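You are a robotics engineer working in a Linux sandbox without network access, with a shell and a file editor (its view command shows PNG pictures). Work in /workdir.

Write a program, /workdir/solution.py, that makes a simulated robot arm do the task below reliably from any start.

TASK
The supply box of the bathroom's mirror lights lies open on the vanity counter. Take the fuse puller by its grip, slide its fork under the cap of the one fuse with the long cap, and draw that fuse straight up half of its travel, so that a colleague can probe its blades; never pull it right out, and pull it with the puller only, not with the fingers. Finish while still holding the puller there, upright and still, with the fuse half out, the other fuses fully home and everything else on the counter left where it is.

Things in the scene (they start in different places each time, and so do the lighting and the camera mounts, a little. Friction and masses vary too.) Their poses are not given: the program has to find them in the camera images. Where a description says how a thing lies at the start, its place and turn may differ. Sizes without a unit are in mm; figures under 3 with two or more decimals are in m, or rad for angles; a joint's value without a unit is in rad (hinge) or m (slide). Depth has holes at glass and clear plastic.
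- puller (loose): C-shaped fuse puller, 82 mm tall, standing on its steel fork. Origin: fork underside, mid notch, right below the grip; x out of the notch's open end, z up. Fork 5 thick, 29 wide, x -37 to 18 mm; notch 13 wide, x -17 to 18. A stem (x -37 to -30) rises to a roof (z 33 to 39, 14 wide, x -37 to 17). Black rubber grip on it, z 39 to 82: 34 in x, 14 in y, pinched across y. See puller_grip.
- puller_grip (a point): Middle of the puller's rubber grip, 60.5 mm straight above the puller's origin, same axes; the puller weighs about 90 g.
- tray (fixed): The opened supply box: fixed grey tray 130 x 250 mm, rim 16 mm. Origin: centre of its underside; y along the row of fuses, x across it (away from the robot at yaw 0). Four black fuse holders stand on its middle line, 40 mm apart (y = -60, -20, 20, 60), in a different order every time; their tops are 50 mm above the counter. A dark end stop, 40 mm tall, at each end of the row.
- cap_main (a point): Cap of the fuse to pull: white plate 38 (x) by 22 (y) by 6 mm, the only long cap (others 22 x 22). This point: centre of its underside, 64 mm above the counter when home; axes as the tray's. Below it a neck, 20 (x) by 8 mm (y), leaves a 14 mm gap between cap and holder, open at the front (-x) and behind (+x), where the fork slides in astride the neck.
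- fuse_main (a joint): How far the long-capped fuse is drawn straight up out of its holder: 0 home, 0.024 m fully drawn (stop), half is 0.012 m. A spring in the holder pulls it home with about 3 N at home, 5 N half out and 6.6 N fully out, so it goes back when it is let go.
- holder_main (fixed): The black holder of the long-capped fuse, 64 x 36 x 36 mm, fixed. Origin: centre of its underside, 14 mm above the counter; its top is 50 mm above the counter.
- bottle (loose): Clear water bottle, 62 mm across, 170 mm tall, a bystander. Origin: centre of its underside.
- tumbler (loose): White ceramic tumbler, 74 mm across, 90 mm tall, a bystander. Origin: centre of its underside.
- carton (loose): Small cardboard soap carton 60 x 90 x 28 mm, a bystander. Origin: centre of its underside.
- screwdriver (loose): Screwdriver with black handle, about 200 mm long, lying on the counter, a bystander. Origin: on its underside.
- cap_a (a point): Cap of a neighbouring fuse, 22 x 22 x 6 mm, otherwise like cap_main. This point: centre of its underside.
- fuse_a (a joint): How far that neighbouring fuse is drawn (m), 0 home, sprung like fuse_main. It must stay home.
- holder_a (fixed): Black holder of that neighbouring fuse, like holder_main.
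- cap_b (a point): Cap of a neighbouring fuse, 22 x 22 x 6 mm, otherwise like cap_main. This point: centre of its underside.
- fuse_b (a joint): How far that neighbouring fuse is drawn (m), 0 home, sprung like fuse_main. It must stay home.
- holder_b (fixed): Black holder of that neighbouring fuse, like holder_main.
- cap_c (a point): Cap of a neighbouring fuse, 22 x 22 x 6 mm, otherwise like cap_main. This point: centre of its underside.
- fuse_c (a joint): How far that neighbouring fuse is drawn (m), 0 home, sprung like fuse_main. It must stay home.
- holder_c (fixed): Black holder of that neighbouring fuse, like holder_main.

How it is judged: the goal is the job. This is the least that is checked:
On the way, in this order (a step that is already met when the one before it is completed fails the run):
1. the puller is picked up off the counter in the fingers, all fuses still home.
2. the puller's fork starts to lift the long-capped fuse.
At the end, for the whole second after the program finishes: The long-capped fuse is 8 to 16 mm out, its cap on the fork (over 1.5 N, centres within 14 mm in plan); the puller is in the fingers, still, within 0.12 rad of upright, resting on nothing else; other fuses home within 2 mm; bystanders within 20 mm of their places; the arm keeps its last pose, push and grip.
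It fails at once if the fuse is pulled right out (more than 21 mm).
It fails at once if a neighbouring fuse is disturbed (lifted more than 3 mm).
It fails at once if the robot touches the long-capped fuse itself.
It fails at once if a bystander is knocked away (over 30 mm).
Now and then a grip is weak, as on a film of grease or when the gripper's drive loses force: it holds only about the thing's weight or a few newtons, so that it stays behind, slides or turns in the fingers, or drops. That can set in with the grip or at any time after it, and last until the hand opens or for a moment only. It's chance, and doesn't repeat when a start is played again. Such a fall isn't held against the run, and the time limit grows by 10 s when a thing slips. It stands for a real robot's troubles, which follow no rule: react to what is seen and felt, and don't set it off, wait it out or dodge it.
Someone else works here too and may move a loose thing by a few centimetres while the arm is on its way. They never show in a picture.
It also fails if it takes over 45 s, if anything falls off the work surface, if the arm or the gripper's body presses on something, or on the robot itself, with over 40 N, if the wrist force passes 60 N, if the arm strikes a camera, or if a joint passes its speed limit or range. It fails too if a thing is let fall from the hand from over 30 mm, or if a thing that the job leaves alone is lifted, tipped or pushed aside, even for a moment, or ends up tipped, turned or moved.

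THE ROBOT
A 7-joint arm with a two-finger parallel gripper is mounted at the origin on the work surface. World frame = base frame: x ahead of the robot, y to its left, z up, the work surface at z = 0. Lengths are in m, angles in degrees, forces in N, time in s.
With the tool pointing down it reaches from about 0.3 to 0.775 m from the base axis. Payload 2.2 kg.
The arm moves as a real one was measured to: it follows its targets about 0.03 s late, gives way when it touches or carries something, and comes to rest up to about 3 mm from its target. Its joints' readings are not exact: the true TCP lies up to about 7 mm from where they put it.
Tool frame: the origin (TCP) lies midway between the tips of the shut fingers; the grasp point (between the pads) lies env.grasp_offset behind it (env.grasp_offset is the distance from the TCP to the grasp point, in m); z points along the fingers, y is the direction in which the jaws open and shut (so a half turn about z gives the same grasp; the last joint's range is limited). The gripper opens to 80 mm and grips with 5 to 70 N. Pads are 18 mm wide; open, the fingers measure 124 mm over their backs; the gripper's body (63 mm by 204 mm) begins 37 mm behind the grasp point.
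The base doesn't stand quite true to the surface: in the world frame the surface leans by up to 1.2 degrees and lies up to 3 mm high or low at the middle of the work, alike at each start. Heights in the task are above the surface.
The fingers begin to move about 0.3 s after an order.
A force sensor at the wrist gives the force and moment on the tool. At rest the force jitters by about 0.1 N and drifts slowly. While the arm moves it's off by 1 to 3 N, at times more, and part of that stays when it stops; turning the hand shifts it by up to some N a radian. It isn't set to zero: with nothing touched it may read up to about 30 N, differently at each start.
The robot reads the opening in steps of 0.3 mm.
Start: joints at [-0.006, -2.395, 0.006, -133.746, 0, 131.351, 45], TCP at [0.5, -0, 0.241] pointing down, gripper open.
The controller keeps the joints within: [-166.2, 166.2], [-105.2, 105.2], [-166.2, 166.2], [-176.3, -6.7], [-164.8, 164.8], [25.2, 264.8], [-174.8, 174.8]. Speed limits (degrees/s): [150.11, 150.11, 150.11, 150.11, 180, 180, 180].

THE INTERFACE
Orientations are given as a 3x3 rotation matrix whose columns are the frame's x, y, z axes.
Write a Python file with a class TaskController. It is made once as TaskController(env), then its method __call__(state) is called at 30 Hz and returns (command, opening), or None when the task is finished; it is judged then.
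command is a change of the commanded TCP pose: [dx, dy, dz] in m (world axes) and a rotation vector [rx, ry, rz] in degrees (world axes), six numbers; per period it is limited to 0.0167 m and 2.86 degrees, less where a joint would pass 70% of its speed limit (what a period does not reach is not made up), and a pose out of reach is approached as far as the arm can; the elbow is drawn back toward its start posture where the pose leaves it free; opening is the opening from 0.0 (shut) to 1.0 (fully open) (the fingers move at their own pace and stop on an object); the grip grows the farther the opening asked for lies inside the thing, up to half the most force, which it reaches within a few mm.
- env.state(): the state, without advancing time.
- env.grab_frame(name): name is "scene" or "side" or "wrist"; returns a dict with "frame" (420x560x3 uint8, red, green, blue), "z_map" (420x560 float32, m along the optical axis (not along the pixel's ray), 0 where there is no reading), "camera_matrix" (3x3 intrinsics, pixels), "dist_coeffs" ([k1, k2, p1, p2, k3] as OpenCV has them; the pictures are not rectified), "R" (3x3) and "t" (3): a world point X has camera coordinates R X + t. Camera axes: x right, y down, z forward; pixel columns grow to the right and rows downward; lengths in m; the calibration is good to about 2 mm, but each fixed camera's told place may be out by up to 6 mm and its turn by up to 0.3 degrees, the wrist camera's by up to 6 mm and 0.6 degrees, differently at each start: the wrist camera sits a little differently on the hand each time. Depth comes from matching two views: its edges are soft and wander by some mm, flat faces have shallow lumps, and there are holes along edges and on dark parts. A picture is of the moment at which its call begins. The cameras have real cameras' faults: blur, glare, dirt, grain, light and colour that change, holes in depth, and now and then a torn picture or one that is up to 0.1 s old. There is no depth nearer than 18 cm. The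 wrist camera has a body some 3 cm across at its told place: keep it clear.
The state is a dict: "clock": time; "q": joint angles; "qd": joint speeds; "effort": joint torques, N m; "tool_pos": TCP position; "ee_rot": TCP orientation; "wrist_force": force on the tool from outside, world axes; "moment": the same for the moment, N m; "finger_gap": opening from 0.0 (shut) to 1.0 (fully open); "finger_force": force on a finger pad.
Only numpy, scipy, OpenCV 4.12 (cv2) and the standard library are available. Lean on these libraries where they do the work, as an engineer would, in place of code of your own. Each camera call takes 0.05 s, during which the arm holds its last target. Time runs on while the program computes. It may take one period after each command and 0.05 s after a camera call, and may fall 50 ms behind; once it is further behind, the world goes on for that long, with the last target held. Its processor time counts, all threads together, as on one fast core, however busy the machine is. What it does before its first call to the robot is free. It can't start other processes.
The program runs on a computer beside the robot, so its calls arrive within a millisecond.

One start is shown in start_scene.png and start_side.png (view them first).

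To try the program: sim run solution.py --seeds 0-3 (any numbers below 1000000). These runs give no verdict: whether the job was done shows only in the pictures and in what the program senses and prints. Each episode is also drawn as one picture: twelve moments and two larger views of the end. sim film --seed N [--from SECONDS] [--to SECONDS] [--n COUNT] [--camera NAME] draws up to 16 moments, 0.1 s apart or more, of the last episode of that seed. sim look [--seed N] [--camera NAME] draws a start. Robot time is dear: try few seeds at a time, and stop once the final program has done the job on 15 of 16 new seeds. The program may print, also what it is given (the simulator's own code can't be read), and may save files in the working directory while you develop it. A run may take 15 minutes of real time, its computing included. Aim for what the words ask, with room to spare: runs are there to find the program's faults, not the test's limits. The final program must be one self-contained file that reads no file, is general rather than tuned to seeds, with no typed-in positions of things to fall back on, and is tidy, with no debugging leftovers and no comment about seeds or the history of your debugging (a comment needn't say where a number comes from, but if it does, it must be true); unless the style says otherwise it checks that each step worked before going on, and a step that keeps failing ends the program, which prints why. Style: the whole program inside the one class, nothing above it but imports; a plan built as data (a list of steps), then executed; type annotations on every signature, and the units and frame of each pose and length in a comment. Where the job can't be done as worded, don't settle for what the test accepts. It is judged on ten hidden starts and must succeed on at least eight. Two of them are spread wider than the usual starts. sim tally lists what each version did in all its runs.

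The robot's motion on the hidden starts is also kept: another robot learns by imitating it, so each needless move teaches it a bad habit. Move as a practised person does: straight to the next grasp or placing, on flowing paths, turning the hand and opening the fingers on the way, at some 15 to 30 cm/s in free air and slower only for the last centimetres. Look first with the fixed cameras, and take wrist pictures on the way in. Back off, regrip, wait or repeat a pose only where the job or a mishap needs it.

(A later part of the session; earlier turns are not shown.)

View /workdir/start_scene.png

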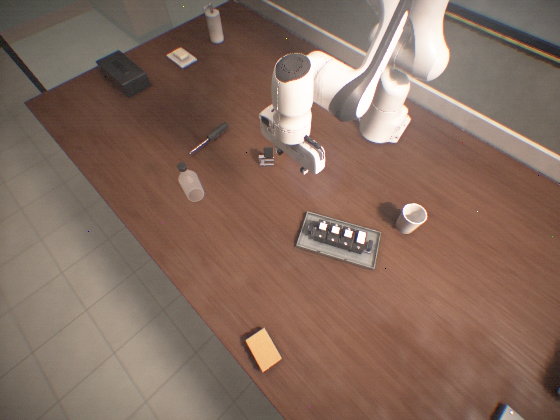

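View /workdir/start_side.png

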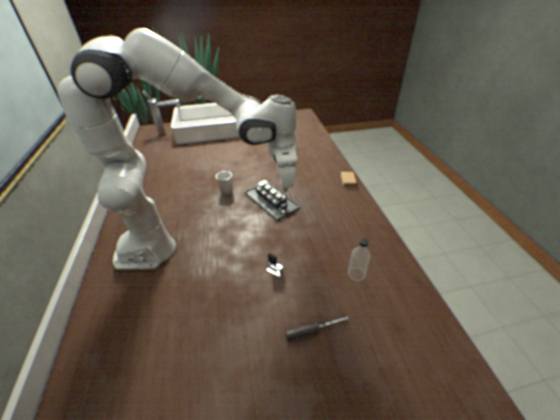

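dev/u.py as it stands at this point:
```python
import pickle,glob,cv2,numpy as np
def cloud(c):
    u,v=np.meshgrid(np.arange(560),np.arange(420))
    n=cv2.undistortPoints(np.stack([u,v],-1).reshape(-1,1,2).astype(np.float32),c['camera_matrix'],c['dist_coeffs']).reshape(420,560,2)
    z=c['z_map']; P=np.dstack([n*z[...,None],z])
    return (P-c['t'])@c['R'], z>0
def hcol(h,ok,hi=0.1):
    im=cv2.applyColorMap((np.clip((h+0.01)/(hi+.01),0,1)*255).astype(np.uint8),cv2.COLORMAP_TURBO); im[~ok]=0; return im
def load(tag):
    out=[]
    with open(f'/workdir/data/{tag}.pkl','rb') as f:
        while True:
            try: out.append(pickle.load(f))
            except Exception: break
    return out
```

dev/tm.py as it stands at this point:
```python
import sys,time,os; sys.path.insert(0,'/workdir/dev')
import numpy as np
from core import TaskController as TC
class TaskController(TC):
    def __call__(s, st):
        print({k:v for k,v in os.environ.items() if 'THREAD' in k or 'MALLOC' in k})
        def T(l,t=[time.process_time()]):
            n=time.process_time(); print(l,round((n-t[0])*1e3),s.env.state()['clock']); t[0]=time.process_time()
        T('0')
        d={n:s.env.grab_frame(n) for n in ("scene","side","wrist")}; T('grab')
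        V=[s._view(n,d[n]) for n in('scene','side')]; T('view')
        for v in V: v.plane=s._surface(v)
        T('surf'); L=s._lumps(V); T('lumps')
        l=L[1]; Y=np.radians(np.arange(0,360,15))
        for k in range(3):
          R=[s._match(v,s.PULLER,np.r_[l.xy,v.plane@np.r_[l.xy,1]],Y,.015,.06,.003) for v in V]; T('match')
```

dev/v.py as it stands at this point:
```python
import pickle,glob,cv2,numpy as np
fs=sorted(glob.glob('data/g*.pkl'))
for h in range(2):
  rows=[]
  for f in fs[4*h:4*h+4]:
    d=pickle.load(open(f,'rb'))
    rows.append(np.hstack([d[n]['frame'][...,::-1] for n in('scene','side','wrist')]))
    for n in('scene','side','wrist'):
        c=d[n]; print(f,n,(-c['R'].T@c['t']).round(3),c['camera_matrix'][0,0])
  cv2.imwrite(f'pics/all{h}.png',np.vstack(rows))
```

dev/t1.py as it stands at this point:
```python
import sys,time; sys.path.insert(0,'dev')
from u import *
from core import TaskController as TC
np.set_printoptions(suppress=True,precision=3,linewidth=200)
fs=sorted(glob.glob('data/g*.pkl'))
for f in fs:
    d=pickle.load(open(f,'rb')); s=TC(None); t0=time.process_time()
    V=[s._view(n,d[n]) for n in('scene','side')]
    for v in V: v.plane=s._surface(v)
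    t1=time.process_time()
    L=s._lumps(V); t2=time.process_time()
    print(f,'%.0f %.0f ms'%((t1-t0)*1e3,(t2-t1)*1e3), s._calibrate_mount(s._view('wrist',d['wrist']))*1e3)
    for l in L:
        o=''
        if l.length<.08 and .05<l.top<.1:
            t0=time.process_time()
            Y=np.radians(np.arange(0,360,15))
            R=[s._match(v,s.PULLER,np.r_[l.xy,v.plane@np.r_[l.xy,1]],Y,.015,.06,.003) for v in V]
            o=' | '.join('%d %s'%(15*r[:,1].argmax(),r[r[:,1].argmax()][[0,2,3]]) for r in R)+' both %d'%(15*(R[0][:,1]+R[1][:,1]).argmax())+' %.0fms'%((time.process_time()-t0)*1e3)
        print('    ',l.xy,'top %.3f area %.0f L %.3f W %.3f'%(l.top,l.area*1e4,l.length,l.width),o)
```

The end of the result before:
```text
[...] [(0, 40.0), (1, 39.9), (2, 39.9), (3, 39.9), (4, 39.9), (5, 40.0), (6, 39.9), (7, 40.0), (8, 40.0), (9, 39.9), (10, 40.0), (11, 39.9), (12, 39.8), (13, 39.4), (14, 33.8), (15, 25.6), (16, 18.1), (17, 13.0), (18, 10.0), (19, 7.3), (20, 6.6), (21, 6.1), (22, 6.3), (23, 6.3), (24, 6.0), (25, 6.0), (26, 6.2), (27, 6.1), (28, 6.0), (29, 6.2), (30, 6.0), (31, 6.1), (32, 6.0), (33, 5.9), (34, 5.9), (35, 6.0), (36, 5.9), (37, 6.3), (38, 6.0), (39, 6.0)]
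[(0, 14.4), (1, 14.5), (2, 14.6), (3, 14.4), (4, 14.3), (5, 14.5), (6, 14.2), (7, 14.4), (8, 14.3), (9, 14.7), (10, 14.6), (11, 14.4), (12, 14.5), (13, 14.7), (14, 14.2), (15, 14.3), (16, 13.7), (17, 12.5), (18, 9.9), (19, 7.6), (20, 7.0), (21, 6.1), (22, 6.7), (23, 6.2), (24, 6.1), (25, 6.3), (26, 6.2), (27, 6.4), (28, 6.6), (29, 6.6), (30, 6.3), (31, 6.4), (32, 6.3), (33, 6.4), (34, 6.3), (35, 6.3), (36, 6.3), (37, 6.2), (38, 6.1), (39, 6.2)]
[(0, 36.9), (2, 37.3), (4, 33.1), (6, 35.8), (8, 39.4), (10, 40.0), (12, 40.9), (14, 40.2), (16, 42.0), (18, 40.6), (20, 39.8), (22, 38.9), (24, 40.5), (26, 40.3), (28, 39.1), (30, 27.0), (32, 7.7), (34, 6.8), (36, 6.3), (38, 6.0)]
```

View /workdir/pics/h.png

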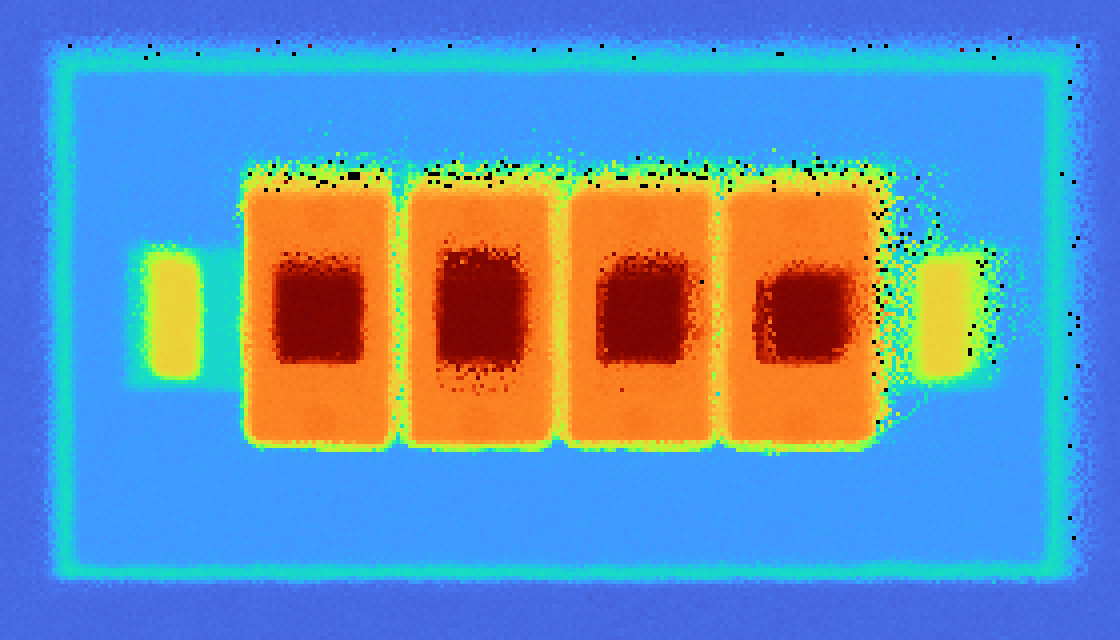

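```bash
cd /workdir; python3 - <<'E'
import sys; sys.path.insert(0,'dev')
from u import *
np.set_printoptions(suppress=True,precision=3,linewidth=250)
for t in ('r24953371','r24954118'):
  S=[r for r in load(t) if r[0]=='st']
  for i in (0,80,-1): st=S[i][1]; print(st['q'],np.degrees(np.arctan2(st['ee_rot'][1,0],st['ee_rot'][0,0])),np.degrees(np.arctan2(st['tool_pos'][1],st['tool_pos'][0])))
E
cat > solution.py <<'E'
from itertools import product
from types import SimpleNamespace
from typing import Any, Callable, Generator, Optional, Sequence

import cv2
import numpy as np
from scipy import ndimage
from scipy.spatial.transform import Rotation


class TaskController:
    """Picks up the fuse puller, slides its fork under the long cap and draws that fuse half out.

    Lengths are in m, angles in rad, forces in N and times in s unless a comment says otherwise.
    Counter frame: the base frame, levelled so that z = 0 is the counter. Poses are in it unless noted.
    A place is [x, y, z, yaw] of a thing's origin. An aim is [x, y, z, yaw, tilt] of the TCP, with the
    fingers straight down at tilt 0 (tilt turns about the jaw axis). A frame is a 4x4 matrix.
    A box is [low corner, high corner]. A leg is (aim, speed in m/s).
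    """

    Task = Generator[None, None, Any]  # yields once per control period
    Leg = tuple[np.ndarray, float]

    # Boxes in the puller's frame, m: two prongs, their bridge, stem, roof, grip.
    PULLER = 1e-3 * np.array([
        [[-37, -14.5, 0], [18, -6.5, 5]], [[-37, 6.5, 0], [18, 14.5, 5]], [[-37, -6.5, 0], [-17, 6.5, 5]],
        [[-37, -7, 5], [-30, 7, 33]], [[-37, -7, 33], [17, 7, 39]], [[-17, -7, 39], [17, 7, 82]]])
    # Boxes in the tray's frame, m: four rims, rail, two end stops.
    TRAY = 1e-3 * np.array([
        [[-65, -125, 0], [-61, 125, 16]], [[61, -125, 0], [65, 125, 16]],
        [[-65, -125, 0], [65, -121, 16]], [[-65, 121, 0], [65, 125, 16]], [[-17.5, -108, 0], [17.5, 108, 14]],
        [[-15, -102, 0], [15, -90, 40]], [[-15, 90, 0], [15, 102, 40]]])
    SLOTS = np.array([-0.06, -0.02, 0.02, 0.06])  # y of the fuses in the tray's frame, m
    FLIP = np.diag([1.0, -1.0, -1.0, 1.0])        # tool frame in the frame of an aim

    GRIP_Z = 0.0605      # middle of the grip above the fork's underside, m
    CARRY_Z = 0.100      # fork's underside above the counter while carried, m
    HOLDER_Z = 0.050     # ... when it stands on a holder, m
    ENTRY_Z = 0.0555     # ... while it slides in, m
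    DRAWN_Z = 0.071      # ... with the fuse half out (cap 0.064 + 0.012 - fork 0.005), m
    STAND_OFF = 0.052    # puller's origin short of the cap's centre before it slides in, m
    HOVER_Z = 0.19       # TCP above the counter where the hand clears every bystander, m
    MARGIN = 0.012       # room kept to bystanders, m
    NEAR = 0.18          # no depth nearer than this, m
    FAST = 0.27          # speed in free air, m/s
    TURN_RATE = 1.3      # rad/s
    SWAY = 0.43          # period of the arm's sway; paths are averaged over it, s
    TICK = 1 / 120       # spacing of a path's samples, s
    MAX_FAULTS = 4       # of one step, before giving up

    def __init__(self, env: Any) -> None:
        self.env = env
        # The plan, and for each fault the steps that lead back into it and the step at which it goes on.
        self.plan: list[Callable] = [self._survey, self._reach, self._grip, self._carry, self._insert, self._draw]
        self.remedies: dict[str, tuple[list[Callable], Callable]] = {
            "the tray or the puller is not in sight": ([self._stand_back], self._survey),
            "the puller is not where it was": ([self._stand_back], self._survey),
            "the fingers touched something on the way down": ([self._stand_back], self._survey),
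            "there is no room for the hand": ([self._stand_back], self._survey),
            "the fingers did not close on the grip": ([self._release], self._reach),
            "the puller stands too near a bystander": ([self._set_down, self._release], self._reach),
            "the puller slipped": ([self._set_down, self._release], self._reach),
            "the puller fell": ([self._stand_back], self._survey),
            "the long cap is not where it was": ([], self._carry),
            "the fork is blocked": ([self._back_out], self._insert),
            "the puller slipped at the fuse": ([self._rest_on_holder, self._grip], self._insert),
            "the fuse is not on the fork": ([self._back_out], self._insert),
        }
        self.program = self._execute()

        self.counter = np.eye(4)                  # counter frame in the base frame
        self.camera: Optional[np.ndarray] = None  # wrist camera's frame in the tool frame
        self.mount = np.zeros(3)                  # true minus told place of that camera, its own axes, m
        self.finger_row = 0.0                     # picture row of the fingertips, pixels
        self.rays: dict[str, np.ndarray] = {}     # per camera: each pixel's ray at unit depth
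        self.tray: Optional[np.ndarray] = None    # place
        self.long_votes = np.zeros(4)             # per slot: evidence that its cap is the long one
        self.puller = np.zeros(4)                 # place where it last stood
        self.held: Optional[np.ndarray] = None    # puller's frame in the tool frame while gripped
        self.obstacles = np.zeros((0, 3))         # points on the tall bystanders, m
        self.spots = np.zeros((0, 2))             # x, y of bare counter on which the puller fits, m
        self.grasp = (0.0, 0.0)                   # hand's yaw less the puller's, and its tilt, rad
        self.heading = 0.0                        # hand's yaw at the fuse, rad

        self.state: dict[str, Any] = {}
        self.tool = np.eye(4)                     # tool frame as the joints read
        self.sent: Optional[np.ndarray] = None    # commanded tool frame in the base frame
        self.path = np.zeros((1, 5))              # aims, TICK apart
        self.path_start = 0.0                     # clock at the path's first aim, s
        self.aim = np.zeros(5)
        self.trim = np.zeros(3)                   # offset that makes up for sag and friction, m
        self.lead = 0.0                           # how far the command runs ahead of the path, s
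        self.opening = 0.080                      # m

    # ------------------------------------------------------------------ execution

    def __call__(self, state: dict[str, Any]) -> Optional[tuple[np.ndarray, float]]:
        self._sense(state)
        if self.sent is None:
            self.sent = self.tool.copy()
            self._halt(np.r_[state["tool_pos"], self._yaw(self.tool), 0.0])
        if next(self.program, "finished") == "finished":
            return None
        self._sense(self.env.state())
        return self._command(), self.opening / 0.080

    def _execute(self) -> Task:
        """Runs the plan. A step returns None when its checks pass, otherwise the fault."""
        queue, faults = list(self.plan), {}
        while queue:
            step = queue.pop(0)
            fault = yield from step()
            if fault:
                name = step.__name__.strip("_")
                faults[name] = faults.get(name, 0) + 1
                print(f"{self.state['clock']:.1f} s, {name}: {fault}")
                if faults[name] > self.MAX_FAULTS or fault not in self.remedies:
                    print(f"Giving up: {name} keeps failing because {fault}.")
                    return
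                steps, resume = self.remedies[fault]
                queue = steps + self.plan[self.plan.index(resume):]

    # ------------------------------------------------------------------ steps of the plan

    def _survey(self) -> Task:
        """Finds the counter, the tray, the puller and the bystanders with the fixed cameras."""
        views = [self._grab("scene"), self._grab("side")]
        if self.camera is None:
            self._level_counter(views)
            self._calibrate_mount(self._grab("wrist"))
        lumps, bare = self._map_counter(views)
        rows = [lump for lump in lumps if 0.13 < lump.length < 0.26 and 0.05 < lump.top < 0.09]
        if self.tray is None and rows:
            self._find_tray(views, max(rows, key=lambda lump: lump.length * lump.width))
        found = self._find_puller(views, lumps)
        if self.tray is None or found is None:
            return "the tray or the puller is not in sight"
        self._note_bystanders([lump for lump in lumps if lump is not found], bare)
        yield from ()

    def _reach(self) -> Task:
        """Brings the open fingers astride the grip, correcting from wrist pictures on the way down."""
        self.opening = 0.056
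        for _ in range(self.MAX_FAULTS):
            if not self._choose_grasp():
                return "there is no room for the hand"
            goal = self._grasp_aim()
            close = np.linalg.norm(goal[:2] - self.aim[:2]) < 0.05 and np.abs(goal - self.aim)[3:].max() < 0.4
            hover = self.puller[2] + (0.14 if close and self.aim[2] < 0.17 else self.HOVER_Z)
            legs = [(self._at_height(goal, hover), self.FAST), (self._at_height(goal, goal[2] + 0.04), 0.17), (goal, 0.1)]
            if self.aim[2] < hover - 0.02:
                legs.insert(0, (self._at_height(self.aim, hover), 0.2))
            self._follow(self._route(legs))
            for height in (0.200, 0.130):  # TCP above the counter at which to look, m
                if height > hover - self.puller[2] + 0.02:
                    continue
                while self._time_left() > 0 and not self._descending_below(self.puller[2] + height):
                    yield
                if not self._refine_puller((yield from self._look())):
                    return "the puller is not where it was"
                change = self._grasp_aim() - goal
                if np.linalg.norm(change[:2]) > (0.05 if height > 0.15 else 0.008) or abs(change[3]) > 0.3 \
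                        or self._clearance([goal + change]) < self.MARGIN / 2:
                    break
                goal = goal + change
                self._steer(change)
            else:
                rest = self.state["wrist_force"].copy()
                while self._time_left() > 0.3:
                    if self.state["wrist_force"][2] - rest[2] > 9:
                        self._halt(self.aim + [0, 0, 0.01, 0, 0])
                        return "the fingers touched something on the way down"
                    yield
                return None
        return "the puller is not where it was"

    def _grip(self) -> Task:
        """Closes the fingers and notes how the puller sits in them."""
        self.opening = 0.0
        deadline = self.state["clock"] + 1.3
        while self.state["clock"] < deadline and (self.state["finger_force"] < 25 or self._time_left() > 0):
            yield
        width = 0.014 if abs(np.sin(self.grasp[0])) < 0.5 else 0.034
        if abs(self._gap() - width) > 0.004 or self.state["finger_force"] < 15:
            return "the fingers did not close on the grip"
        view = yield from self._look()
        base = self.puller[2] - view.level(self.puller) if self.puller[2] > 0.03 else 0.0
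        print("level", view.level(self.puller), self.puller[2], view.count)
        place = np.r_[self.puller[:3], self._yaw(view.tool) - self.grasp[0]]
        self.held = np.linalg.inv(view.tool) @ self._frame(place)
        self.held[1, 3] = -self.GRIP_Z * self.held[1, 2]
        if self.grasp[1] or width > 0.02:
            return "the puller stands too near a bystander"
        self._seat_in_hand(view)
        return None

    def _carry(self) -> Task:
        """Lifts the puller and brings its fork in front of the gap under the long cap."""
        if not self._plan_carry():
            return "there is no room for the hand"
        looks = [lambda: self._fork()[2] > self.puller[2] + 0.035,
                 lambda: np.linalg.norm(self.aim[:2] - self.path[-1, :2]) < 0.09 and self._time_left() < 1.2]
        while looks or self._time_left() > 0.05:
            if self._grip_fault():
                return self._grip_fault()
            if looks and (looks[0]() or self._time_left() == 0):
                looks.pop(0)
                view = yield from self._look()
                if self._slip(view):
                    return self._grip_fault() or "the puller slipped"
                if not looks and self._refine_tray(view, 0.025):
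                    self._steer(self._fuse_aim(self.STAND_OFF, self.ENTRY_Z) - self.path[-1])
            yield
        return None

    def _insert(self) -> Task:
        """Lines the fork up from a picture taken at rest and slides it astride the neck."""
        if self._stand_off() > 0.03:
            view = yield from self._look()
            if self._grip_fault() or self._slip(view):
                return self._grip_fault() or "the puller slipped"
            seen = self._refine_tray(view, 0.012)
            start = self._fuse_aim(self.STAND_OFF, self.ENTRY_Z)
            if not seen or np.linalg.norm((start - self.aim)[:3]) > 0.015:
                return "the long cap is not where it was"
            legs = [(self._fuse_aim(0.045, self.ENTRY_Z), 0.04), (self._fuse_aim(0.0, self.ENTRY_Z), 0.06)]
        else:
            legs = [(self._fuse_aim(0.0, self.ENTRY_Z), 0.03)]
        rest = self.state["wrist_force"].copy()
        self._follow(self._route(legs))
        while self._time_left() > 0.15:
            if np.linalg.norm((self.state["wrist_force"] - rest)[:2]) > 5:
                return "the fork is blocked"
            yield
        return None

    def _draw(self) -> Task:
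        """Raises the fork until the fuse is half out, and checks that it hangs there."""
        rest = self.state["wrist_force"][2]
        goal = self._fuse_aim(0.0, self.DRAWN_Z)
        self._follow(self._route([(goal, 0.03)]))
        deadline = self.state["clock"] + 3.0
        pulls = []
        while len(pulls) < 8 and self.state["clock"] < deadline:
            pull = rest - self.state["wrist_force"][2]
            if self._grip_fault() or pull > 12:
                return "the puller slipped at the fuse" if pull <= 12 else "the fuse is stuck"
            if self._time_left() == 0 and abs(self.tool[2, 3] - goal[2]) < 0.0008:
                pulls.append(pull)
            yield
        if self._slip((yield from self._look())):
            return "the puller slipped at the fuse"
        if len(pulls) < 8 or np.mean(pulls) < 2.5:
            return "the fuse is not on the fork"
        lift = self._fork()[2] - self.tray[2] - self.DRAWN_Z + 0.012
        print(f"The fuse is {1000 * lift:.1f} mm out and pulls with {np.mean(pulls):.1f} N.")
        return None

    # ------------------------------------------------------------------ steps after a fault

    def _stand_back(self) -> Task:
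        """Raises the empty hand so that the fixed cameras see the counter."""
        self.held, self.opening = None, 0.056
        top = self._at_height(self.aim, 0.24) * [1, 1, 1, 1, 0]
        legs = [(self._at_height(self.aim, max(self.aim[2], self.HOVER_Z)), self.FAST), (top, self.FAST)]
        if self.aim[2] > 0.23:
            turn = Rotation.from_euler("z", 0.25 if self.aim[1] < 0.05 else -0.25)
            legs = [(np.r_[turn.apply(top[:3]), top[3:]], self.FAST)]
        yield from self._move(legs)

    def _set_down(self) -> Task:
        """Stands the puller on the nearest bare spot of the counter."""
        yield from ()

    def _release(self) -> Task:
        """Opens the fingers."""
        self.held, self.opening = None, 0.056
        deadline = self.state["clock"] + 1.0
        while self._gap() < 0.045 and self.state["clock"] < deadline:
            yield

    def _back_out(self) -> Task:
        """Lets the fuse go home and draws the fork back out of the gap."""
        yield from ()

    def _rest_on_holder(self) -> Task:
        """Stands the puller on the fuse's holder and sets the open fingers round the grip again."""
        yield from ()

    # ------------------------------------------------------------------ planning

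    def _grasp_aim(self) -> np.ndarray:
        """Aim that puts the pads on the middle of the grip."""
        aim = np.r_[self.puller[:3] + [0, 0, self.GRIP_Z], self.puller[3] + self.grasp[0], self.grasp[1]]
        aim[:3] -= self.env.grasp_offset * self._frame(aim)[:3, 2]
        return aim

    def _fuse_aim(self, stand_off: float, height: float) -> np.ndarray:
        """Aim that puts the held puller's origin stand_off (m) short of the long cap, height (m) above the counter."""
        turns = np.round((self.heading - self.tray[3]) / np.pi)
        aim = np.r_[0.0, 0.0, 0.0, self.tray[3] + np.pi * turns, 0.0]
        puller = self._frame(aim) @ self.FLIP @ self.held
        cap = self._apply(self._frame(self.tray), np.array([0, self.SLOTS[self.long_votes.argmax()], height]))
        aim[:3] = cap - stand_off * np.r_[puller[:2, 0], 0] - puller[:3, 3]
        return aim

    def _choose_grasp(self) -> bool:
        """Picks the clear grasp with the least turning; one across the grip's narrow side if there is any."""
        def cost(grasp: tuple[float, float]) -> float:
            yaw = self.puller[3] + grasp[0]
            onward = abs((yaw - self.tray[3] + np.pi / 2) % np.pi - np.pi / 2)
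            return abs(yaw - self.aim[3]) + onward + 10 * abs(np.sin(grasp[0])) + 40 * abs(grasp[1])

        grasps = sorted(product(np.arange(-8, 9) * np.pi / 2, (0.0, -0.3, 0.3, -0.55, 0.55)), key=cost)
        for margin, self.grasp in product((self.MARGIN, self.MARGIN / 2), grasps):
            aim = self._grasp_aim()
            if self._reachable(aim) and self._clearance([aim]) >= margin:
                return True
        return False

    def _plan_carry(self) -> bool:
        """Starts the quickest clear path to the fuse, entering from the front or from behind."""
        options = []
        for self.heading in self.tray[3] + np.pi * np.arange(-2, 3):
            above, start = self._fuse_aim(0.072, self.CARRY_Z), self._fuse_aim(self.STAND_OFF, self.ENTRY_Z)
            if self._reachable(above) and self._clearance([start, self._fuse_aim(0.0, self.ENTRY_Z)]) > self.MARGIN / 2:
                options += [(legs + [(start, 0.13)], self.heading) for legs in self._crossings(above)]
        best = self._first_clear([legs for legs, _ in options])
        if best is None:
            return False
        self.heading = options[best][1]
        self._follow(self._route(options[best][0]))
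        return True

    def _crossings(self, goal: np.ndarray) -> list[list[Leg]]:
        """Ways up and over to an aim: straight or bowed to a side, level or from higher up."""
        ways = []
        across = np.array([self.aim[1] - goal[1], goal[0] - self.aim[0], 0, 0, 0])
        across /= max(np.linalg.norm(across), 1e-6)
        for extra, bow, share in product((0.0, 0.05, 0.11), (0.0, -0.05, 0.05, -0.1, 0.1), (0.35, 0.65)):
            top = self._at_height(self.aim, goal[2] + extra)
            middle = self._at_height(top + share * (goal - top) + bow * across, top[2])
            if self._reachable(middle):
                ways.append([(top, 0.22), (middle, self.FAST), (goal, self.FAST)])
        return ways

    def _first_clear(self, ways: list[list[Leg]]) -> Optional[int]:
        """Index of the quickest way that comes no nearer to a bystander than it must."""
        for index in np.argsort([self._timetable(legs)[0][-1] for legs in ways]):
            room = min(2 * self.MARGIN, self._clearance([self.aim, ways[index][-1][0]]) - 0.003)
            if self._clearance(self._route(ways[index])[::10]) >= room:
                return int(index)
        return None

    def _reachable(self, aim: np.ndarray) -> bool:
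        """Whether the arm's length and the range of its last joint allow the aim."""
        return bool(0.3 < np.hypot(*aim[:2]) < 0.765 and -2.05 < aim[3] - np.arctan2(aim[1], aim[0]) < 3.6)

    def _hand_boxes(self, gap: float) -> np.ndarray:
        """Fingertips, finger roots, body and camera as boxes in the tool frame, m, for an opening in m."""
        fingers = np.array([[[-0.011, gap / 2 - 0.003, -0.020], [0.011, gap / 2 + 0.016, 0.001]],
                            [[-0.014, gap / 2 - 0.003, -0.046], [0.014, gap / 2 + 0.026, -0.016]]])
        rest = [[[-0.032, -0.102, -0.125], [0.032, 0.102, -0.045]], [[0.03, -0.02, -0.125], [0.095, 0.02, -0.073]]]
        return np.concatenate([fingers, np.sort(fingers * [1, -1, 1], axis=1), rest])

    def _clearance(self, aims: Sequence[np.ndarray]) -> float:
        """Least distance (m) of the hand and its load from the bystanders over the aims."""
        boxes = self._hand_boxes(0.056 if self.held is None else self._gap())
        if self.held is not None:
            corners = self._apply(self.held, self._corners(self.PULLER))
            boxes = np.concatenate([boxes, [[corners.min(0), corners.max(0)]]])
        least = 1.0
        for aim in aims:
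            near = self.obstacles[np.linalg.norm(self.obstacles - aim[:3], axis=1) < 0.2]
            points = self._apply(np.linalg.inv(self._frame(aim) @ self.FLIP), near)[:, None]
            outside = np.maximum(boxes[:, 0] - points, points - boxes[:, 1]).clip(0)
            least = np.linalg.norm(outside, axis=2).min(initial=least)
        return float(least)

    # ------------------------------------------------------------------ motion

    def _timetable(self, legs: list[Leg]) -> tuple[np.ndarray, np.ndarray]:
        """Times (s) and aims of the corners of a way that starts at the present aim."""
        aims = np.array([self.aim] + [aim for aim, _ in legs])
        steps = np.diff(aims, axis=0)
        times = np.maximum(np.linalg.norm(steps[:, :3], axis=1) / [speed for _, speed in legs],
                           np.linalg.norm(steps[:, 3:], axis=1) / self.TURN_RATE)
        return np.r_[0, np.cumsum(times + 1e-6)], aims

    def _route(self, legs: list[Leg]) -> np.ndarray:
        """Aims along the legs. Averaging over one sway rounds the corners and keeps the arm from swinging."""
        times, aims = self._timetable(legs)
        clock = np.arange(-self.SWAY / 2, times[-1] + self.SWAY / 2 + 2 * self.TICK, self.TICK)
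        sharp = np.stack([np.interp(clock, times, column) for column in aims.T], axis=1)
        return ndimage.uniform_filter1d(sharp, int(self.SWAY / self.TICK), axis=0, mode="nearest")

    def _path_at(self, clock: float) -> np.ndarray:
        return self.path[int(np.clip(round((clock - self.path_start) / self.TICK), 0, len(self.path) - 1))]

    def _follow(self, path: np.ndarray) -> None:
        """Starts a path, letting the motion under way fade into it."""
        velocity = (self._path_at(self.state["clock"] + self.TICK) - self._path_at(self.state["clock"])) / self.TICK
        times = np.arange(len(path))[:, None] * self.TICK
        self.path, self.path_start = path + velocity * times * np.exp(-times / 0.07), self.state["clock"]
        self.path[-1] = path[-1]

    def _steer(self, change: np.ndarray) -> None:
        """Shifts the rest of the path smoothly by a change of aim."""
        duration = max(self.SWAY, np.linalg.norm(change[:3]) / 0.15)
        extra = int(max(duration - self._time_left(), 0) / self.TICK) + 2
        self.path = np.pad(self.path, ((0, extra), (0, 0)), mode="edge")
        ramp = (self.path_start + np.arange(len(self.path)) * self.TICK - self.state["clock"]) / duration
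        self.path = self.path + ramp.clip(0, 1)[:, None] * change
        self.path[-1] += (1 - ramp.clip(0, 1)[-1]) * change

    def _halt(self, aim: np.ndarray) -> None:
        self.aim, self.path, self.path_start = aim, aim[None], self.state["clock"]

    def _move(self, legs: list[Leg]) -> Task:
        self._follow(self._route(legs))
        while self._time_left() > 0:
            yield

    def _time_left(self) -> float:
        return max(self.path_start + (len(self.path) - 1) * self.TICK - self.state["clock"], 0.0)

    def _descending_below(self, height: float) -> bool:
        """Whether the hand is on its last way down, with the TCP below height (m)."""
        return bool(self.aim[2] < height and self._path_at(self.state["clock"] + 0.05)[2] < self.aim[2] - 0.001
                    and np.linalg.norm(self.aim[:2] - self.path[-1, :2]) < 0.04)

    def _command(self) -> np.ndarray:
        """Change of the commanded pose (m and degrees, base axes) that keeps the TCP on the path."""
        clock = self.state["clock"]
        due = self._path_at(clock - 0.02)
        if np.linalg.norm((self._path_at(clock + 0.08) - self._path_at(clock - 0.12))[:3]) < 0.015:
            self.trim = (self.trim + 0.11 * (due[:3] - self.tool[:3, 3])).clip(-0.012, 0.012)
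        self.aim = self._path_at(clock + 1 / 30)
        target = self.counter @ self._frame(self._path_at(clock + 1 / 30 + self.lead) + np.r_[self.trim, 0, 0]) @ self.FLIP
        shift = target[:3, 3] - self.sent[:3, 3]
        turn = Rotation.from_matrix(target[:3, :3] @ self.sent[:3, :3].T).as_rotvec(degrees=True)
        shift *= 0.0165 / max(np.linalg.norm(shift), 0.0165)
        turn *= 2.85 / max(np.linalg.norm(turn), 2.85)
        self.sent[:3, 3] += shift
        self.sent[:3, :3] = Rotation.from_rotvec(turn, degrees=True).as_matrix() @ self.sent[:3, :3]
        return np.r_[shift, turn]

    # ------------------------------------------------------------------ the arm's own senses

    def _sense(self, state: dict[str, Any]) -> None:
        self.state = state
        tool = np.eye(4)
        tool[:3, :3], tool[:3, 3] = state["ee_rot"], state["tool_pos"]
        self.tool = np.linalg.inv(self.counter) @ tool

    def _gap(self) -> float:
        """Opening of the fingers, m."""
        return 0.080 * self.state["finger_gap"]

    def _fork(self) -> np.ndarray:
        """Origin of the held puller, m."""
        return (self.tool @ self.held)[:3, 3]

    def _stand_off(self) -> float:
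        """Distance in plan of the held puller's origin from the long cap's centre, m."""
        return float(np.linalg.norm(self.tool[:2, 3] - self._fuse_aim(0.0, self.ENTRY_Z)[:2]))

    def _grip_fault(self) -> Optional[str]:
        if self._gap() < 0.008:
            return "the puller fell"
        return "the puller slipped" if self.state["finger_force"] < 10 else None

    # ------------------------------------------------------------------ pictures

    def _look(self) -> Task:
        """Takes a wrist picture. The command first runs ahead by half the call's pause, so the arm flows on."""
        self.lead = 0.025
        yield
        self.lead = 0.0
        return self._grab("wrist")

    def _grab(self, name: str) -> SimpleNamespace:
        """A picture with its camera's frame and the counter's plane as that camera sees it."""
        shot = self.env.grab_frame(name)
        if name not in self.rays:
            x, y = cv2.initInverseRectificationMap(shot["camera_matrix"], shot["dist_coeffs"], None, np.eye(3),
                                                   shot["z_map"].shape[::-1], cv2.CV_32FC1)
            self.rays[name] = np.dstack([x, y, np.ones_like(x)])
        frame = np.eye(4)
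        frame[:3, :3] = shot["R"].T
        frame[:3, 3] = shot["R"].T @ ((self.mount if name == "wrist" else 0) - shot["t"])
        view = SimpleNamespace(wrist=name == "wrist", image=shot["frame"], depth=shot["z_map"], rays=self.rays[name],
                               matrix=shot["camera_matrix"], lens=shot["dist_coeffs"],
                               frame=np.linalg.inv(self.counter) @ frame)
        if view.wrist and self.camera is not None:
            view.depth = cv2.medianBlur(view.depth, 3)
            view.tool = view.frame @ np.linalg.inv(self.camera)
        self._fit_plane(view)
        return view

    def _project(self, view: SimpleNamespace, points: np.ndarray) -> np.ndarray:
        """Pixels (column, row) of points (m) in an array of any shape."""
        local = self._apply(np.linalg.inv(view.frame), points).astype(np.float32)
        x, y = (np.clip(local[..., axis] / np.maximum(local[..., 2], 0.01), -1.2, 1.2) for axis in (0, 1))
        k1, k2, _, _, k3 = view.lens.tolist()  # the tangential terms move a pixel by less than 0.2
        r2 = x * x + y * y
        radial = 1 + r2 * (k1 + r2 * (k2 + r2 * k3))
        (fx, _, cx), (_, fy, cy), _ = view.matrix.tolist()
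        return np.stack([fx * x * radial + cx, fy * y * radial + cy], axis=-1)

    def _cloud(self, view: SimpleNamespace, stride: int) -> np.ndarray:
        """Points (m) of every stride-th pixel that has depth."""
        depth = view.depth[::stride, ::stride]
        points = (view.rays[::stride, ::stride] * depth[..., None]).reshape(-1, 3)
        return self._apply(view.frame.astype(np.float32), points.compress(depth.ravel() > 0, axis=0))

    def _fit_plane(self, view: SimpleNamespace) -> None:
        """Gives the view the counter's plane z = a x + b y + c (m) and its height under a point."""
        points = self._cloud(view, 5)
        keep = (abs(points[:, 0] - 0.52) < 0.33) & (abs(points[:, 1]) < 0.55) & (abs(points[:, 2]) < 0.045)
        if self.tray is not None:
            keep &= ~self._over_tray(points, 0.015)
        points = points[keep]
        view.count = len(points)
        view.plane = np.array([0, 0, np.percentile(points[:, 2], 35) if len(points) else self.puller[2]])
        basis = np.c_[points[:, :2], np.ones(len(points))]
        for band in (0.008, 0.004, 0.002, 0.0012) if view.wrist else (0.012, 0.007, 0.005):
            near = abs(points[:, 2] - basis @ view.plane) < band
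            if near.sum() > 50:
                view.plane = np.linalg.lstsq(basis[near], points[near, 2], rcond=None)[0]
        view.level = lambda point: float(view.plane @ [point[0], point[1], 1])

    def _level_counter(self, views: list[SimpleNamespace]) -> None:
        """Sets the counter frame from the fixed cameras' planes."""
        a, b, c = np.mean([view.plane for view in views], axis=0)
        self.counter[:3, :3] = Rotation.align_vectors([[-a, -b, 1]], [[0, 0, 1]])[0].as_matrix()
        self.counter[2, 3] = c
        for view in views:
            view.frame = np.linalg.inv(self.counter) @ view.frame
            self._fit_plane(view)
        self._sense(self.env.state())
        self._halt(np.r_[self.tool[:3, 3], self.aim[3:]])

    def _calibrate_mount(self, view: SimpleNamespace) -> None:
        """Finds how the wrist camera sits from the outline that the wide-open fingers leave in its depth."""
        holes = cv2.morphologyEx((view.depth[270:] == 0).astype(np.uint8), cv2.MORPH_OPEN, np.ones((5, 5)))
        marks = []
        for half in (holes[:, 279::-1], holes[:, 280:]):
            top = np.argmax(half[:, :200].sum(1) > 20)
            inner = np.argmax(half[top + 8:top + 68], axis=1).mean()
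            marks.append([inner, 270 + np.argmax(half[:, int(inner) + 12:int(inner) + 50], axis=0).mean()])
        (left, left_top), (right, right_top) = marks
        nominal = np.array([279.0, 318.0, 246.7])  # pixels: middle column, tips' row and gap with a true mount
        seen = np.array([279.5 + (right - left) / 2, (left_top + right_top) / 2, left + right + 1])
        if (abs(seen - nominal) > [30, 35, 22]).any():
            seen = nominal
        told, true = (0.111 * nominal[2] / gap * np.linalg.solve(view.matrix, [column, row, 1])
                      for column, row, gap in (nominal, seen))  # the fingertips are 0.111 m deep
        self.mount, self.finger_row = told - true, seen[1]
        self.camera = np.linalg.inv(self.tool) @ view.frame @ self._frame(np.r_[self.mount, 0])

    def _map_counter(self, views: list[SimpleNamespace]) -> tuple[list[SimpleNamespace], np.ndarray]:
        """Lumps over 35 mm tall, and a grid of (x, y, whether bare counter), from a height map."""
        cell, corner, shape = 0.005, np.array([0.17, -0.6]), (150, 240)  # m; x, y of the first cell, m; cells
        top, total, count = (np.zeros(shape[0] * shape[1]) for _ in range(3))
        for view in views:
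            x, y, z = self._cloud(view, 1).T
            height = z - view.plane[0] * x - view.plane[1] * y - view.plane[2]
            i, j = (x - corner[0]) / cell, (y - corner[1]) / cell
            keep = (abs(height - 0.09) < 0.11) & (i > 0) & (j > 0) & (i < shape[0]) & (j < shape[1])
            index, height = i[keep].astype(int) * shape[1] + j[keep].astype(int), height[keep]
            np.maximum.at(top, index, height)
            total += np.bincount(index, height, top.size)
            count += np.bincount(index, minlength=top.size)
        top = top.reshape(shape)
        total, count = (ndimage.uniform_filter(layer.reshape(shape), 3) for layer in (total, count))
        xy = corner + cell * (np.moveaxis(np.indices(shape), 0, -1) + 0.5)
        solid = ndimage.binary_closing(ndimage.binary_opening(top > 0.035, np.ones((2, 2))), np.ones((3, 3)))
        labels, number = ndimage.label(solid, np.ones((3, 3)))
        lumps = []
        for label in range(1, number + 1):
            spots, heights = xy[labels == label], top[labels == label]
            tall = np.percentile(heights, 90)
            _, sides, angle = cv2.minAreaRect(spots.astype(np.float32))
            if len(spots) > 6:
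                lumps.append(SimpleNamespace(xy=spots[heights > 0.7 * tall].mean(0), top=tall, length=max(sides),
                                             width=min(sides), across=np.radians(angle + 90 * (sides[0] > sides[1]))))
        return lumps, np.dstack([xy, (count > 0.3) & (total < 0.006 * count)])

    def _note_bystanders(self, lumps: list[SimpleNamespace], bare: np.ndarray) -> None:
        """Keeps the bystanders as points on upright cylinders, and the spots where the puller can stand."""
        self.obstacles = np.zeros((0, 3))
        xy = bare[..., :2]
        free = ((bare[..., 2] > 0) | (np.linalg.norm(xy - self.puller[:2], axis=2) < 0.05)) & ~self._over_tray(xy, 0.0)
        roomy = (ndimage.distance_transform_edt(free) * 0.005 > 0.05) & (abs(np.linalg.norm(xy, axis=2) - 0.53) < 0.19)
        for lump in lumps:
            if self._over_tray(lump.xy, 0.0) or lump.top < 0.05:
                continue
            radius = max(lump.length / 2, 0.031)  # of the clear bottle only the cap has depth
            angle, height = np.meshgrid(np.linspace(0, 2 * np.pi, 20, endpoint=False), np.linspace(0.02, lump.top, 12))
            ring = np.dstack([lump.xy[0] + radius * np.cos(angle), lump.xy[1] + radius * np.sin(angle), height])
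            self.obstacles = np.vstack([self.obstacles, ring.reshape(-1, 3)])
            roomy &= np.linalg.norm(xy - lump.xy, axis=2) > radius + 0.13
        self.spots = xy[roomy]

    # ------------------------------------------------------------------ matching shapes to depth

    def _match(self, view: SimpleNamespace, boxes: np.ndarray, guess: np.ndarray, turns: np.ndarray,
               reach: float, cell: float, levels: Sequence[float]) -> np.ndarray:
        """For each turn (rad) from the guessed place, the best [agreement, x, y] within reach (m).

        The picture is resampled on a level grid (cell, m) and compared with the boxes' rendering on
        whether each ray ends above each of the levels (m above the counter). Agreement is at most 1.
        """
        eye, floor = view.frame[:3, 3], view.level(guess)
        middle = self._frame(np.r_[guess[:2], floor + 0.035, guess[3]])
        frames = [self._frame(np.r_[guess[:2], floor, guess[3] + turn]) for turn in turns]
        corners = np.concatenate([self._apply(frame, self._corners(boxes)) for frame in frames]) - eye
        outline = self._apply(np.linalg.inv(middle), eye + corners * (middle[2, 3] - eye[2]) / corners[:, 2:])
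        pad = int(np.ceil(reach / cell))
        axes = [np.arange(outline[:, k].min() - 0.008 - pad * cell, outline[:, k].max() + 0.008 + pad * cell, cell)
                for k in (0, 1)]
        grid = self._apply(middle, np.stack(np.meshgrid(*axes, [0.0], indexing="ij"), axis=-1)[:, :, 0])
        signs = self._signs(view, grid, levels)
        rays = (grid - eye)[pad:-pad, pad:-pad]
        rows = []
        for frame in frames:
            height = eye[2] + self._cast(boxes, frame, eye, rays) * rays[..., 2] - floor
            gain, perfect = 0.0, 0.0
            for level, sign in zip(levels, signs):
                above = (height > level).astype(np.float32)
                pattern = cv2.GaussianBlur(above, None, 1.0) - 0.6 * cv2.blur(above, (int(0.006 / cell) * 2 + 1,) * 2)
                gain += cv2.matchTemplate(sign + 1, pattern, cv2.TM_CCORR) / 2
                perfect += (pattern * np.where(sign[pad:-pad, pad:-pad] == 0, 0.5, above)).sum()
            i, j = np.unravel_index(gain.argmax(), gain.shape)
            offset = cell * np.array([self._peak(gain[:, j]) - pad, self._peak(gain[i]) - pad, 0])
            rows.append([gain[i, j], perfect, *self._apply(middle, offset)[:2]])
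        rows = np.array(rows)
        return np.c_[rows[:, 0] / max(rows[:, 1].mean(), 1e-6), rows[:, 2:]]

    def _signs(self, view: SimpleNamespace, grid: np.ndarray, levels: Sequence[float]) -> list[np.ndarray]:
        """Per level (m above the counter): 1 where the ray through a grid point ends above it, -1 below, 0 unknown."""
        eye = view.frame[:3, 3]
        depth = cv2.remap(view.depth, self._project(view, grid), None, cv2.INTER_NEAREST, borderValue=-1)
        rays = (grid - eye) / ((grid - eye) @ view.frame[:3, 2])[..., None]
        ends = eye + rays * np.maximum(depth, self.NEAR)[..., None]
        height = ends[..., 2] - ends[..., :2] @ view.plane[:2] - view.plane[2]
        measured = (depth > 0) & (height < 0.1)
        too_near = (depth == 0) & (height < 0.09)  # a hole there is a thing at least this high
        if view.wrist:
            own = self._cast(self._hand_boxes(self._gap())[:-1], view.tool, eye, rays) < np.inf
            if self.held is not None:
                own |= self._cast(self.PULLER + [[-0.003], [0.003]], view.tool @ self.held, eye, rays) < np.inf
            measured, too_near = measured & ~own, too_near & ~own
        return [((measured | too_near) & (height > level)).astype(np.float32) - (measured & (height <= level))
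                for level in levels]

    def _locate(self, views: list[SimpleNamespace], boxes: np.ndarray, guess: np.ndarray, turns: np.ndarray,
                reach: float, cell: float, levels: Sequence[float]) -> tuple[np.ndarray, float]:
        """Place and agreement of the best match over the views; arguments as for _match."""
        rows = np.array([self._match(view, boxes, guess, turns, reach, cell, levels) for view in views])
        scores = rows[..., 0].mean(0)
        best = rows[:, scores.argmax()]
        xy = np.average(best[:, 1:], axis=0, weights=best[:, 0].clip(0.01) ** 4)
        yaw = guess[3] + np.interp(self._peak(scores), np.arange(len(turns)), turns)
        return np.r_[xy, np.mean([view.level(xy) for view in views]), yaw], float(best[:, 0].max())

    def _tray_boxes(self, long_slot: Optional[int]) -> np.ndarray:
        """The tray with its holders and caps, as boxes in its frame, m."""
        boxes = list(self.TRAY)
        for slot, y in enumerate(self.SLOTS):
            half = 0.019 if slot == long_slot else 0.011
            boxes += [[[-0.032, y - 0.018, 0.014], [0.032, y + 0.018, self.HOLDER_Z]],
                      [[-half, y - 0.011, 0.064], [half, y + 0.011, 0.070]]]
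        return np.array(boxes)

    def _find_tray(self, views: list[SimpleNamespace], lump: SimpleNamespace) -> None:
        guess = np.r_[lump.xy, 0, (lump.across + np.pi / 2) % np.pi - np.pi / 2]
        places = [self._locate([view], self._tray_boxes(None)[5:], guess, np.linspace(-0.14, 0.14, 5), 0.02, 0.003,
                               (0.028, 0.06))[0] for view in views]
        self.tray = np.mean(places, axis=0)
        self._vote_long_cap(views[0], places[0], 0.3)

    def _refine_tray(self, view: SimpleNamespace, reach: float) -> bool:
        """Updates the tray's place from a wrist picture; false unless it fits and the long cap is known."""
        place, score = self.tray, 0.0
        for turn, span, cell in ((0.035, reach, 0.0025), (0.012, 0.004, 0.0013)):
            boxes = self._tray_boxes(int(self.long_votes.argmax()))
            place, score = self._locate([view], boxes, place, np.array([-turn, 0, turn]), span, cell, (0.011, 0.025, 0.06))
        print("tray", place, score)
        if score < 0.6:
            return False
        self.tray = place
        self._vote_long_cap(view, place, 1.0)
        second, first = np.sort(self.long_votes)[-2:]
        return bool(first - second > 0.25)

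    def _vote_long_cap(self, view: SimpleNamespace, tray: np.ndarray, weight: float) -> None:
        """Adds evidence from where only a long cap has its ends: is it white there, and as high as a cap?"""
        x, y = np.meshgrid([-0.017, -0.015, 0.015, 0.017, -0.004, 0.004], np.linspace(-0.008, 0.008, 5))
        patch = np.c_[x.T.ravel(), y.T.ravel(), np.full(x.size, 0.069)]
        points = self._apply(self._frame(tray), patch + self.SLOTS[:, None, None] * [0, 1, 0])
        votes = self._signs(view, points, [0.061])[0][:, :20].mean(1)
        grey = cv2.remap(view.image, self._project(view, points), None, cv2.INTER_LINEAR).mean(2)
        print("votes", votes, grey[:, :20].mean(1), grey[:, 20:].mean(1))
        self.long_votes += weight * votes

    def _find_puller(self, views: list[SimpleNamespace], lumps: list[SimpleNamespace]) -> Optional[SimpleNamespace]:
        """Sets the puller's place from the fixed cameras and returns its lump."""
        found, best = None, 0.45
        for lump in lumps:
            if 0.05 < lump.top < 0.1 and lump.width < 0.05 and lump.length < 0.075 and np.hypot(*lump.xy) < 0.8:
                place, score = self._locate(views, self.PULLER, np.r_[lump.xy, 0, 0],
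                                            np.linspace(-np.pi, np.pi, 21), 0.012, 0.003, (0.02, 0.055))
                print("puller", place, score)
                if score > best:
                    self.puller, found, best = place, lump, score
        return found

    def _refine_puller(self, view: SimpleNamespace) -> bool:
        """Updates the standing puller's place from a wrist picture; false if it is not there."""
        levels = (0.0027, 0.02, 0.055)
        place, _ = self._locate([view], self.PULLER, self.puller, np.linspace(-0.4, 0.4, 5), 0.05, 0.003, levels)
        for turns in (np.r_[np.linspace(-0.15, 0.15, 3)], np.linspace(-0.05, 0.05, 3)):
            place, score = self._locate([view], self.PULLER, place, turns, 0.006, 0.001, levels)
        print("wrist puller", place, score)
        if score < 0.6:
            return False
        self.puller = place
        return True

    # ------------------------------------------------------------------ the puller in the fingers

    def _edge_fit(self, view: SimpleNamespace, frames: list[np.ndarray]) -> np.ndarray:
        """How well the picture's edges support each frame (puller in the tool frame) near the held one."""
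        ends = np.array([(box[corner, range(3)], box[np.maximum(corner, np.eye(3, dtype=int)[axis]), range(3)])
                         for box in self.PULLER for axis in range(3) for corner in product((0, 1), repeat=3)
                         if not corner[axis]])
        counts = np.ceil(np.linalg.norm(ends[:, 1] - ends[:, 0], axis=1) / 0.0015).astype(int)
        points = np.concatenate([np.linspace(a, b, n + 2)[1:-1] for (a, b), n in zip(ends, counts)])
        along = np.repeat(np.sign(ends[:, 1] - ends[:, 0]), counts, axis=0)
        frame, eye = view.tool @ self.held, view.frame[:3, 3]
        pixels = self._project(view, self._apply(frame, points))
        rays = self._apply(frame, points) - eye
        shown = (self._cast(self.PULLER, frame, eye, rays) > 0.997) & (pixels[:, 1] < self.finger_row - 8)
        points, along = points[shown], along[shown]
        tangent = self._project(view, self._apply(frame, points + 0.002 * along)) - pixels[shown]
        normal = tangent[:, ::-1] * [1, -1] / np.linalg.norm(tangent, axis=1, keepdims=True)

        window = np.s_[130:340, 180:380]  # rows and columns in which the held puller shows
        layers = np.dstack([view.image[window], 120 * (view.depth[window] == 0)]).astype(np.float32)
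        layers = cv2.GaussianBlur(layers, None, 1.0)
        spots = self._project(view, np.array([self._apply(view.tool @ one, points) for one in frames]))
        spots -= np.float32([180, 130])
        slope = sum(cv2.remap(cv2.Sobel(layers, -1, 1 - k, k, scale=1 / 8), spots, None, cv2.INTER_LINEAR)
                    * normal[:, k, None] for k in (0, 1))
        colour = np.linalg.norm(slope[..., :3], axis=2)
        return (colour / (colour + 12) + abs(slope[..., 3]) / 50).mean(1)

    def _nudged(self, shift: Sequence[float], pitch: float = 0.0) -> np.ndarray:
        """The held frame shifted (tool axes, m) and pitched (rad) about the grasp point."""
        pivot = np.array([0, 0, -self.env.grasp_offset])
        return self._frame(np.r_[pivot + shift, 0, pitch]) @ self._frame(np.r_[-pivot, 0]) @ self.held

    def _seat_in_hand(self, view: SimpleNamespace) -> None:
        """Corrects the held frame across and along the pads from a picture taken as the grip closes."""
        steps = np.linspace(-0.003, 0.003, 25)
        for axis in (1, 0):
            scores = self._edge_fit(view, [self._nudged(step * np.eye(3)[axis]) for step in steps])
            self.held = self._nudged(np.interp(self._peak(scores), range(len(steps)), steps) * np.eye(3)[axis])
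        print("seated", self.held[:3, 3] * 1e3, scores.max())

    def _slip(self, view: SimpleNamespace) -> bool:
        """Whether the picture shows the puller slid or turned in the fingers."""
        moves = np.array(list(product(np.arange(-0.002, 0.0201, 0.001), np.linspace(-0.24, 0.24, 25))))
        scores = self._edge_fit(view, [self._nudged([0, 0, slide], pitch) for slide, pitch in moves])
        small = (abs(moves[:, 0]) < 0.0021) & (abs(moves[:, 1]) < 0.021)
        print("slip", moves[scores.argmax()], scores.max(), scores[small].max())
        return bool(scores.max() > 1.08 * scores[small].max())

    # ------------------------------------------------------------------ geometry

    def _over_tray(self, points: np.ndarray, border: float) -> np.ndarray:
        """Which points (x, y, m) lie in plan within the tray and a border (m) round it."""
        local = (points[..., :2] - self.tray[:2]) @ self._frame(self.tray)[:2, :2]
        return (abs(local) < np.array([0.065, 0.125]) + border).all(-1)

    @staticmethod
    def _frame(pose: np.ndarray) -> np.ndarray:
        """Frame of a place or an aim, z up."""
        tilt = pose[4] if len(pose) > 4 else 0.0
        cy, sy, ct, st = np.cos(pose[3]), np.sin(pose[3]), np.cos(tilt), np.sin(tilt)
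        return np.array([[cy * ct, -sy, cy * st, pose[0]], [sy * ct, cy, sy * st, pose[1]],
                         [-st, 0, ct, pose[2]], [0, 0, 0, 1]])

    @staticmethod
    def _yaw(frame: np.ndarray) -> float:
        return float(np.arctan2(frame[1, 0], frame[0, 0]))

    @staticmethod
    def _apply(frame: np.ndarray, points: np.ndarray) -> np.ndarray:
        return (points.reshape(-1, 3) @ frame[:3, :3].T + frame[:3, 3]).reshape(points.shape)

    @staticmethod
    def _at_height(aim: np.ndarray, z: float) -> np.ndarray:
        return np.r_[aim[:2], z, aim[3:]]

    @staticmethod
    def _corners(boxes: np.ndarray) -> np.ndarray:
        return np.concatenate([boxes[:, corner, range(3)] for corner in product((0, 1), repeat=3)])

    @staticmethod
    def _cast(boxes: np.ndarray, frame: np.ndarray, eye: np.ndarray, rays: np.ndarray) -> np.ndarray:
        """Multiple of each ray from the eye at which it meets the boxes (given in frame); inf for a miss."""
        walls = (boxes - (eye - frame[:3, 3]) @ frame[:3, :3]).astype(np.float32)
        inverse = 1 / (np.ascontiguousarray(frame[:3, :3].T @ rays.reshape(-1, 3).T, np.float32) + 1e-9)
        first = np.full(inverse.shape[1], np.inf, np.float32)
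        for low, high in walls[..., None]:
            one, other = low * inverse, high * inverse
            enter, leave = np.minimum(one, other).max(0), np.maximum(one, other).min(0)
            np.minimum(first, enter, out=first, where=(enter < leave) & (enter > 0))
        return first.reshape(rays.shape[:-1])

    @staticmethod
    def _peak(values: np.ndarray) -> float:
        """Index of the greatest value, refined by a parabola."""
        index = int(values.argmax())
        if not 0 < index < len(values) - 1:
            return float(index)
        before, here, after = values[index - 1:index + 2]
        return index + 0.5 * float((after - before) / max(2 * here - before - after, 1e-9))
E
cat > dev/off.py <<'E'
import sys,time; sys.path.insert(0,'/workdir/dev'); sys.path.insert(0,'/workdir')
from u import *
from solution import TaskController as TC
np.set_printoptions(suppress=True,precision=4,linewidth=200)
class Env:
    grasp_offset=.0088
    def __init__(s,d): s.d=d
    def grab_frame(s,n): return s.d[n]
    def state(s): return s.d['state']
def start(d):
    s=TC(Env(d)); s._sense(d['state']); s._halt(np.r_[d['state']['tool_pos'],0,0]); r=None
    try: next(s._survey())
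    except StopIteration as e: r=e.value
    return s,r
if __name__=='__main__':
  for f in sorted(glob.glob('data/g*.pkl')):
    d=pickle.load(open(f,'rb')); print(f); t=time.process_time(); s,r=start(d); t1=time.process_time()
    ok=s._choose_grasp(); t2=time.process_time()
    print('   ',r,'tray',s.tray,'grasp',ok,np.degrees(s.grasp),'hand yaw %.0f'%np.degrees(s._grasp_aim()[3]),'clear %.3f'%s._clearance([s._grasp_aim()]),len(s.spots),'%.0f %.0f ms'%((t1-t)*1e3,(t2-t1)*1e3))
    v=s._grab('wrist'); s._refine_tray(v,.025)
E
export OPENBLAS_NUM_THREADS=1 OPENCV_FOR_THREADS_NUM=1; python3 dev/off.py
```

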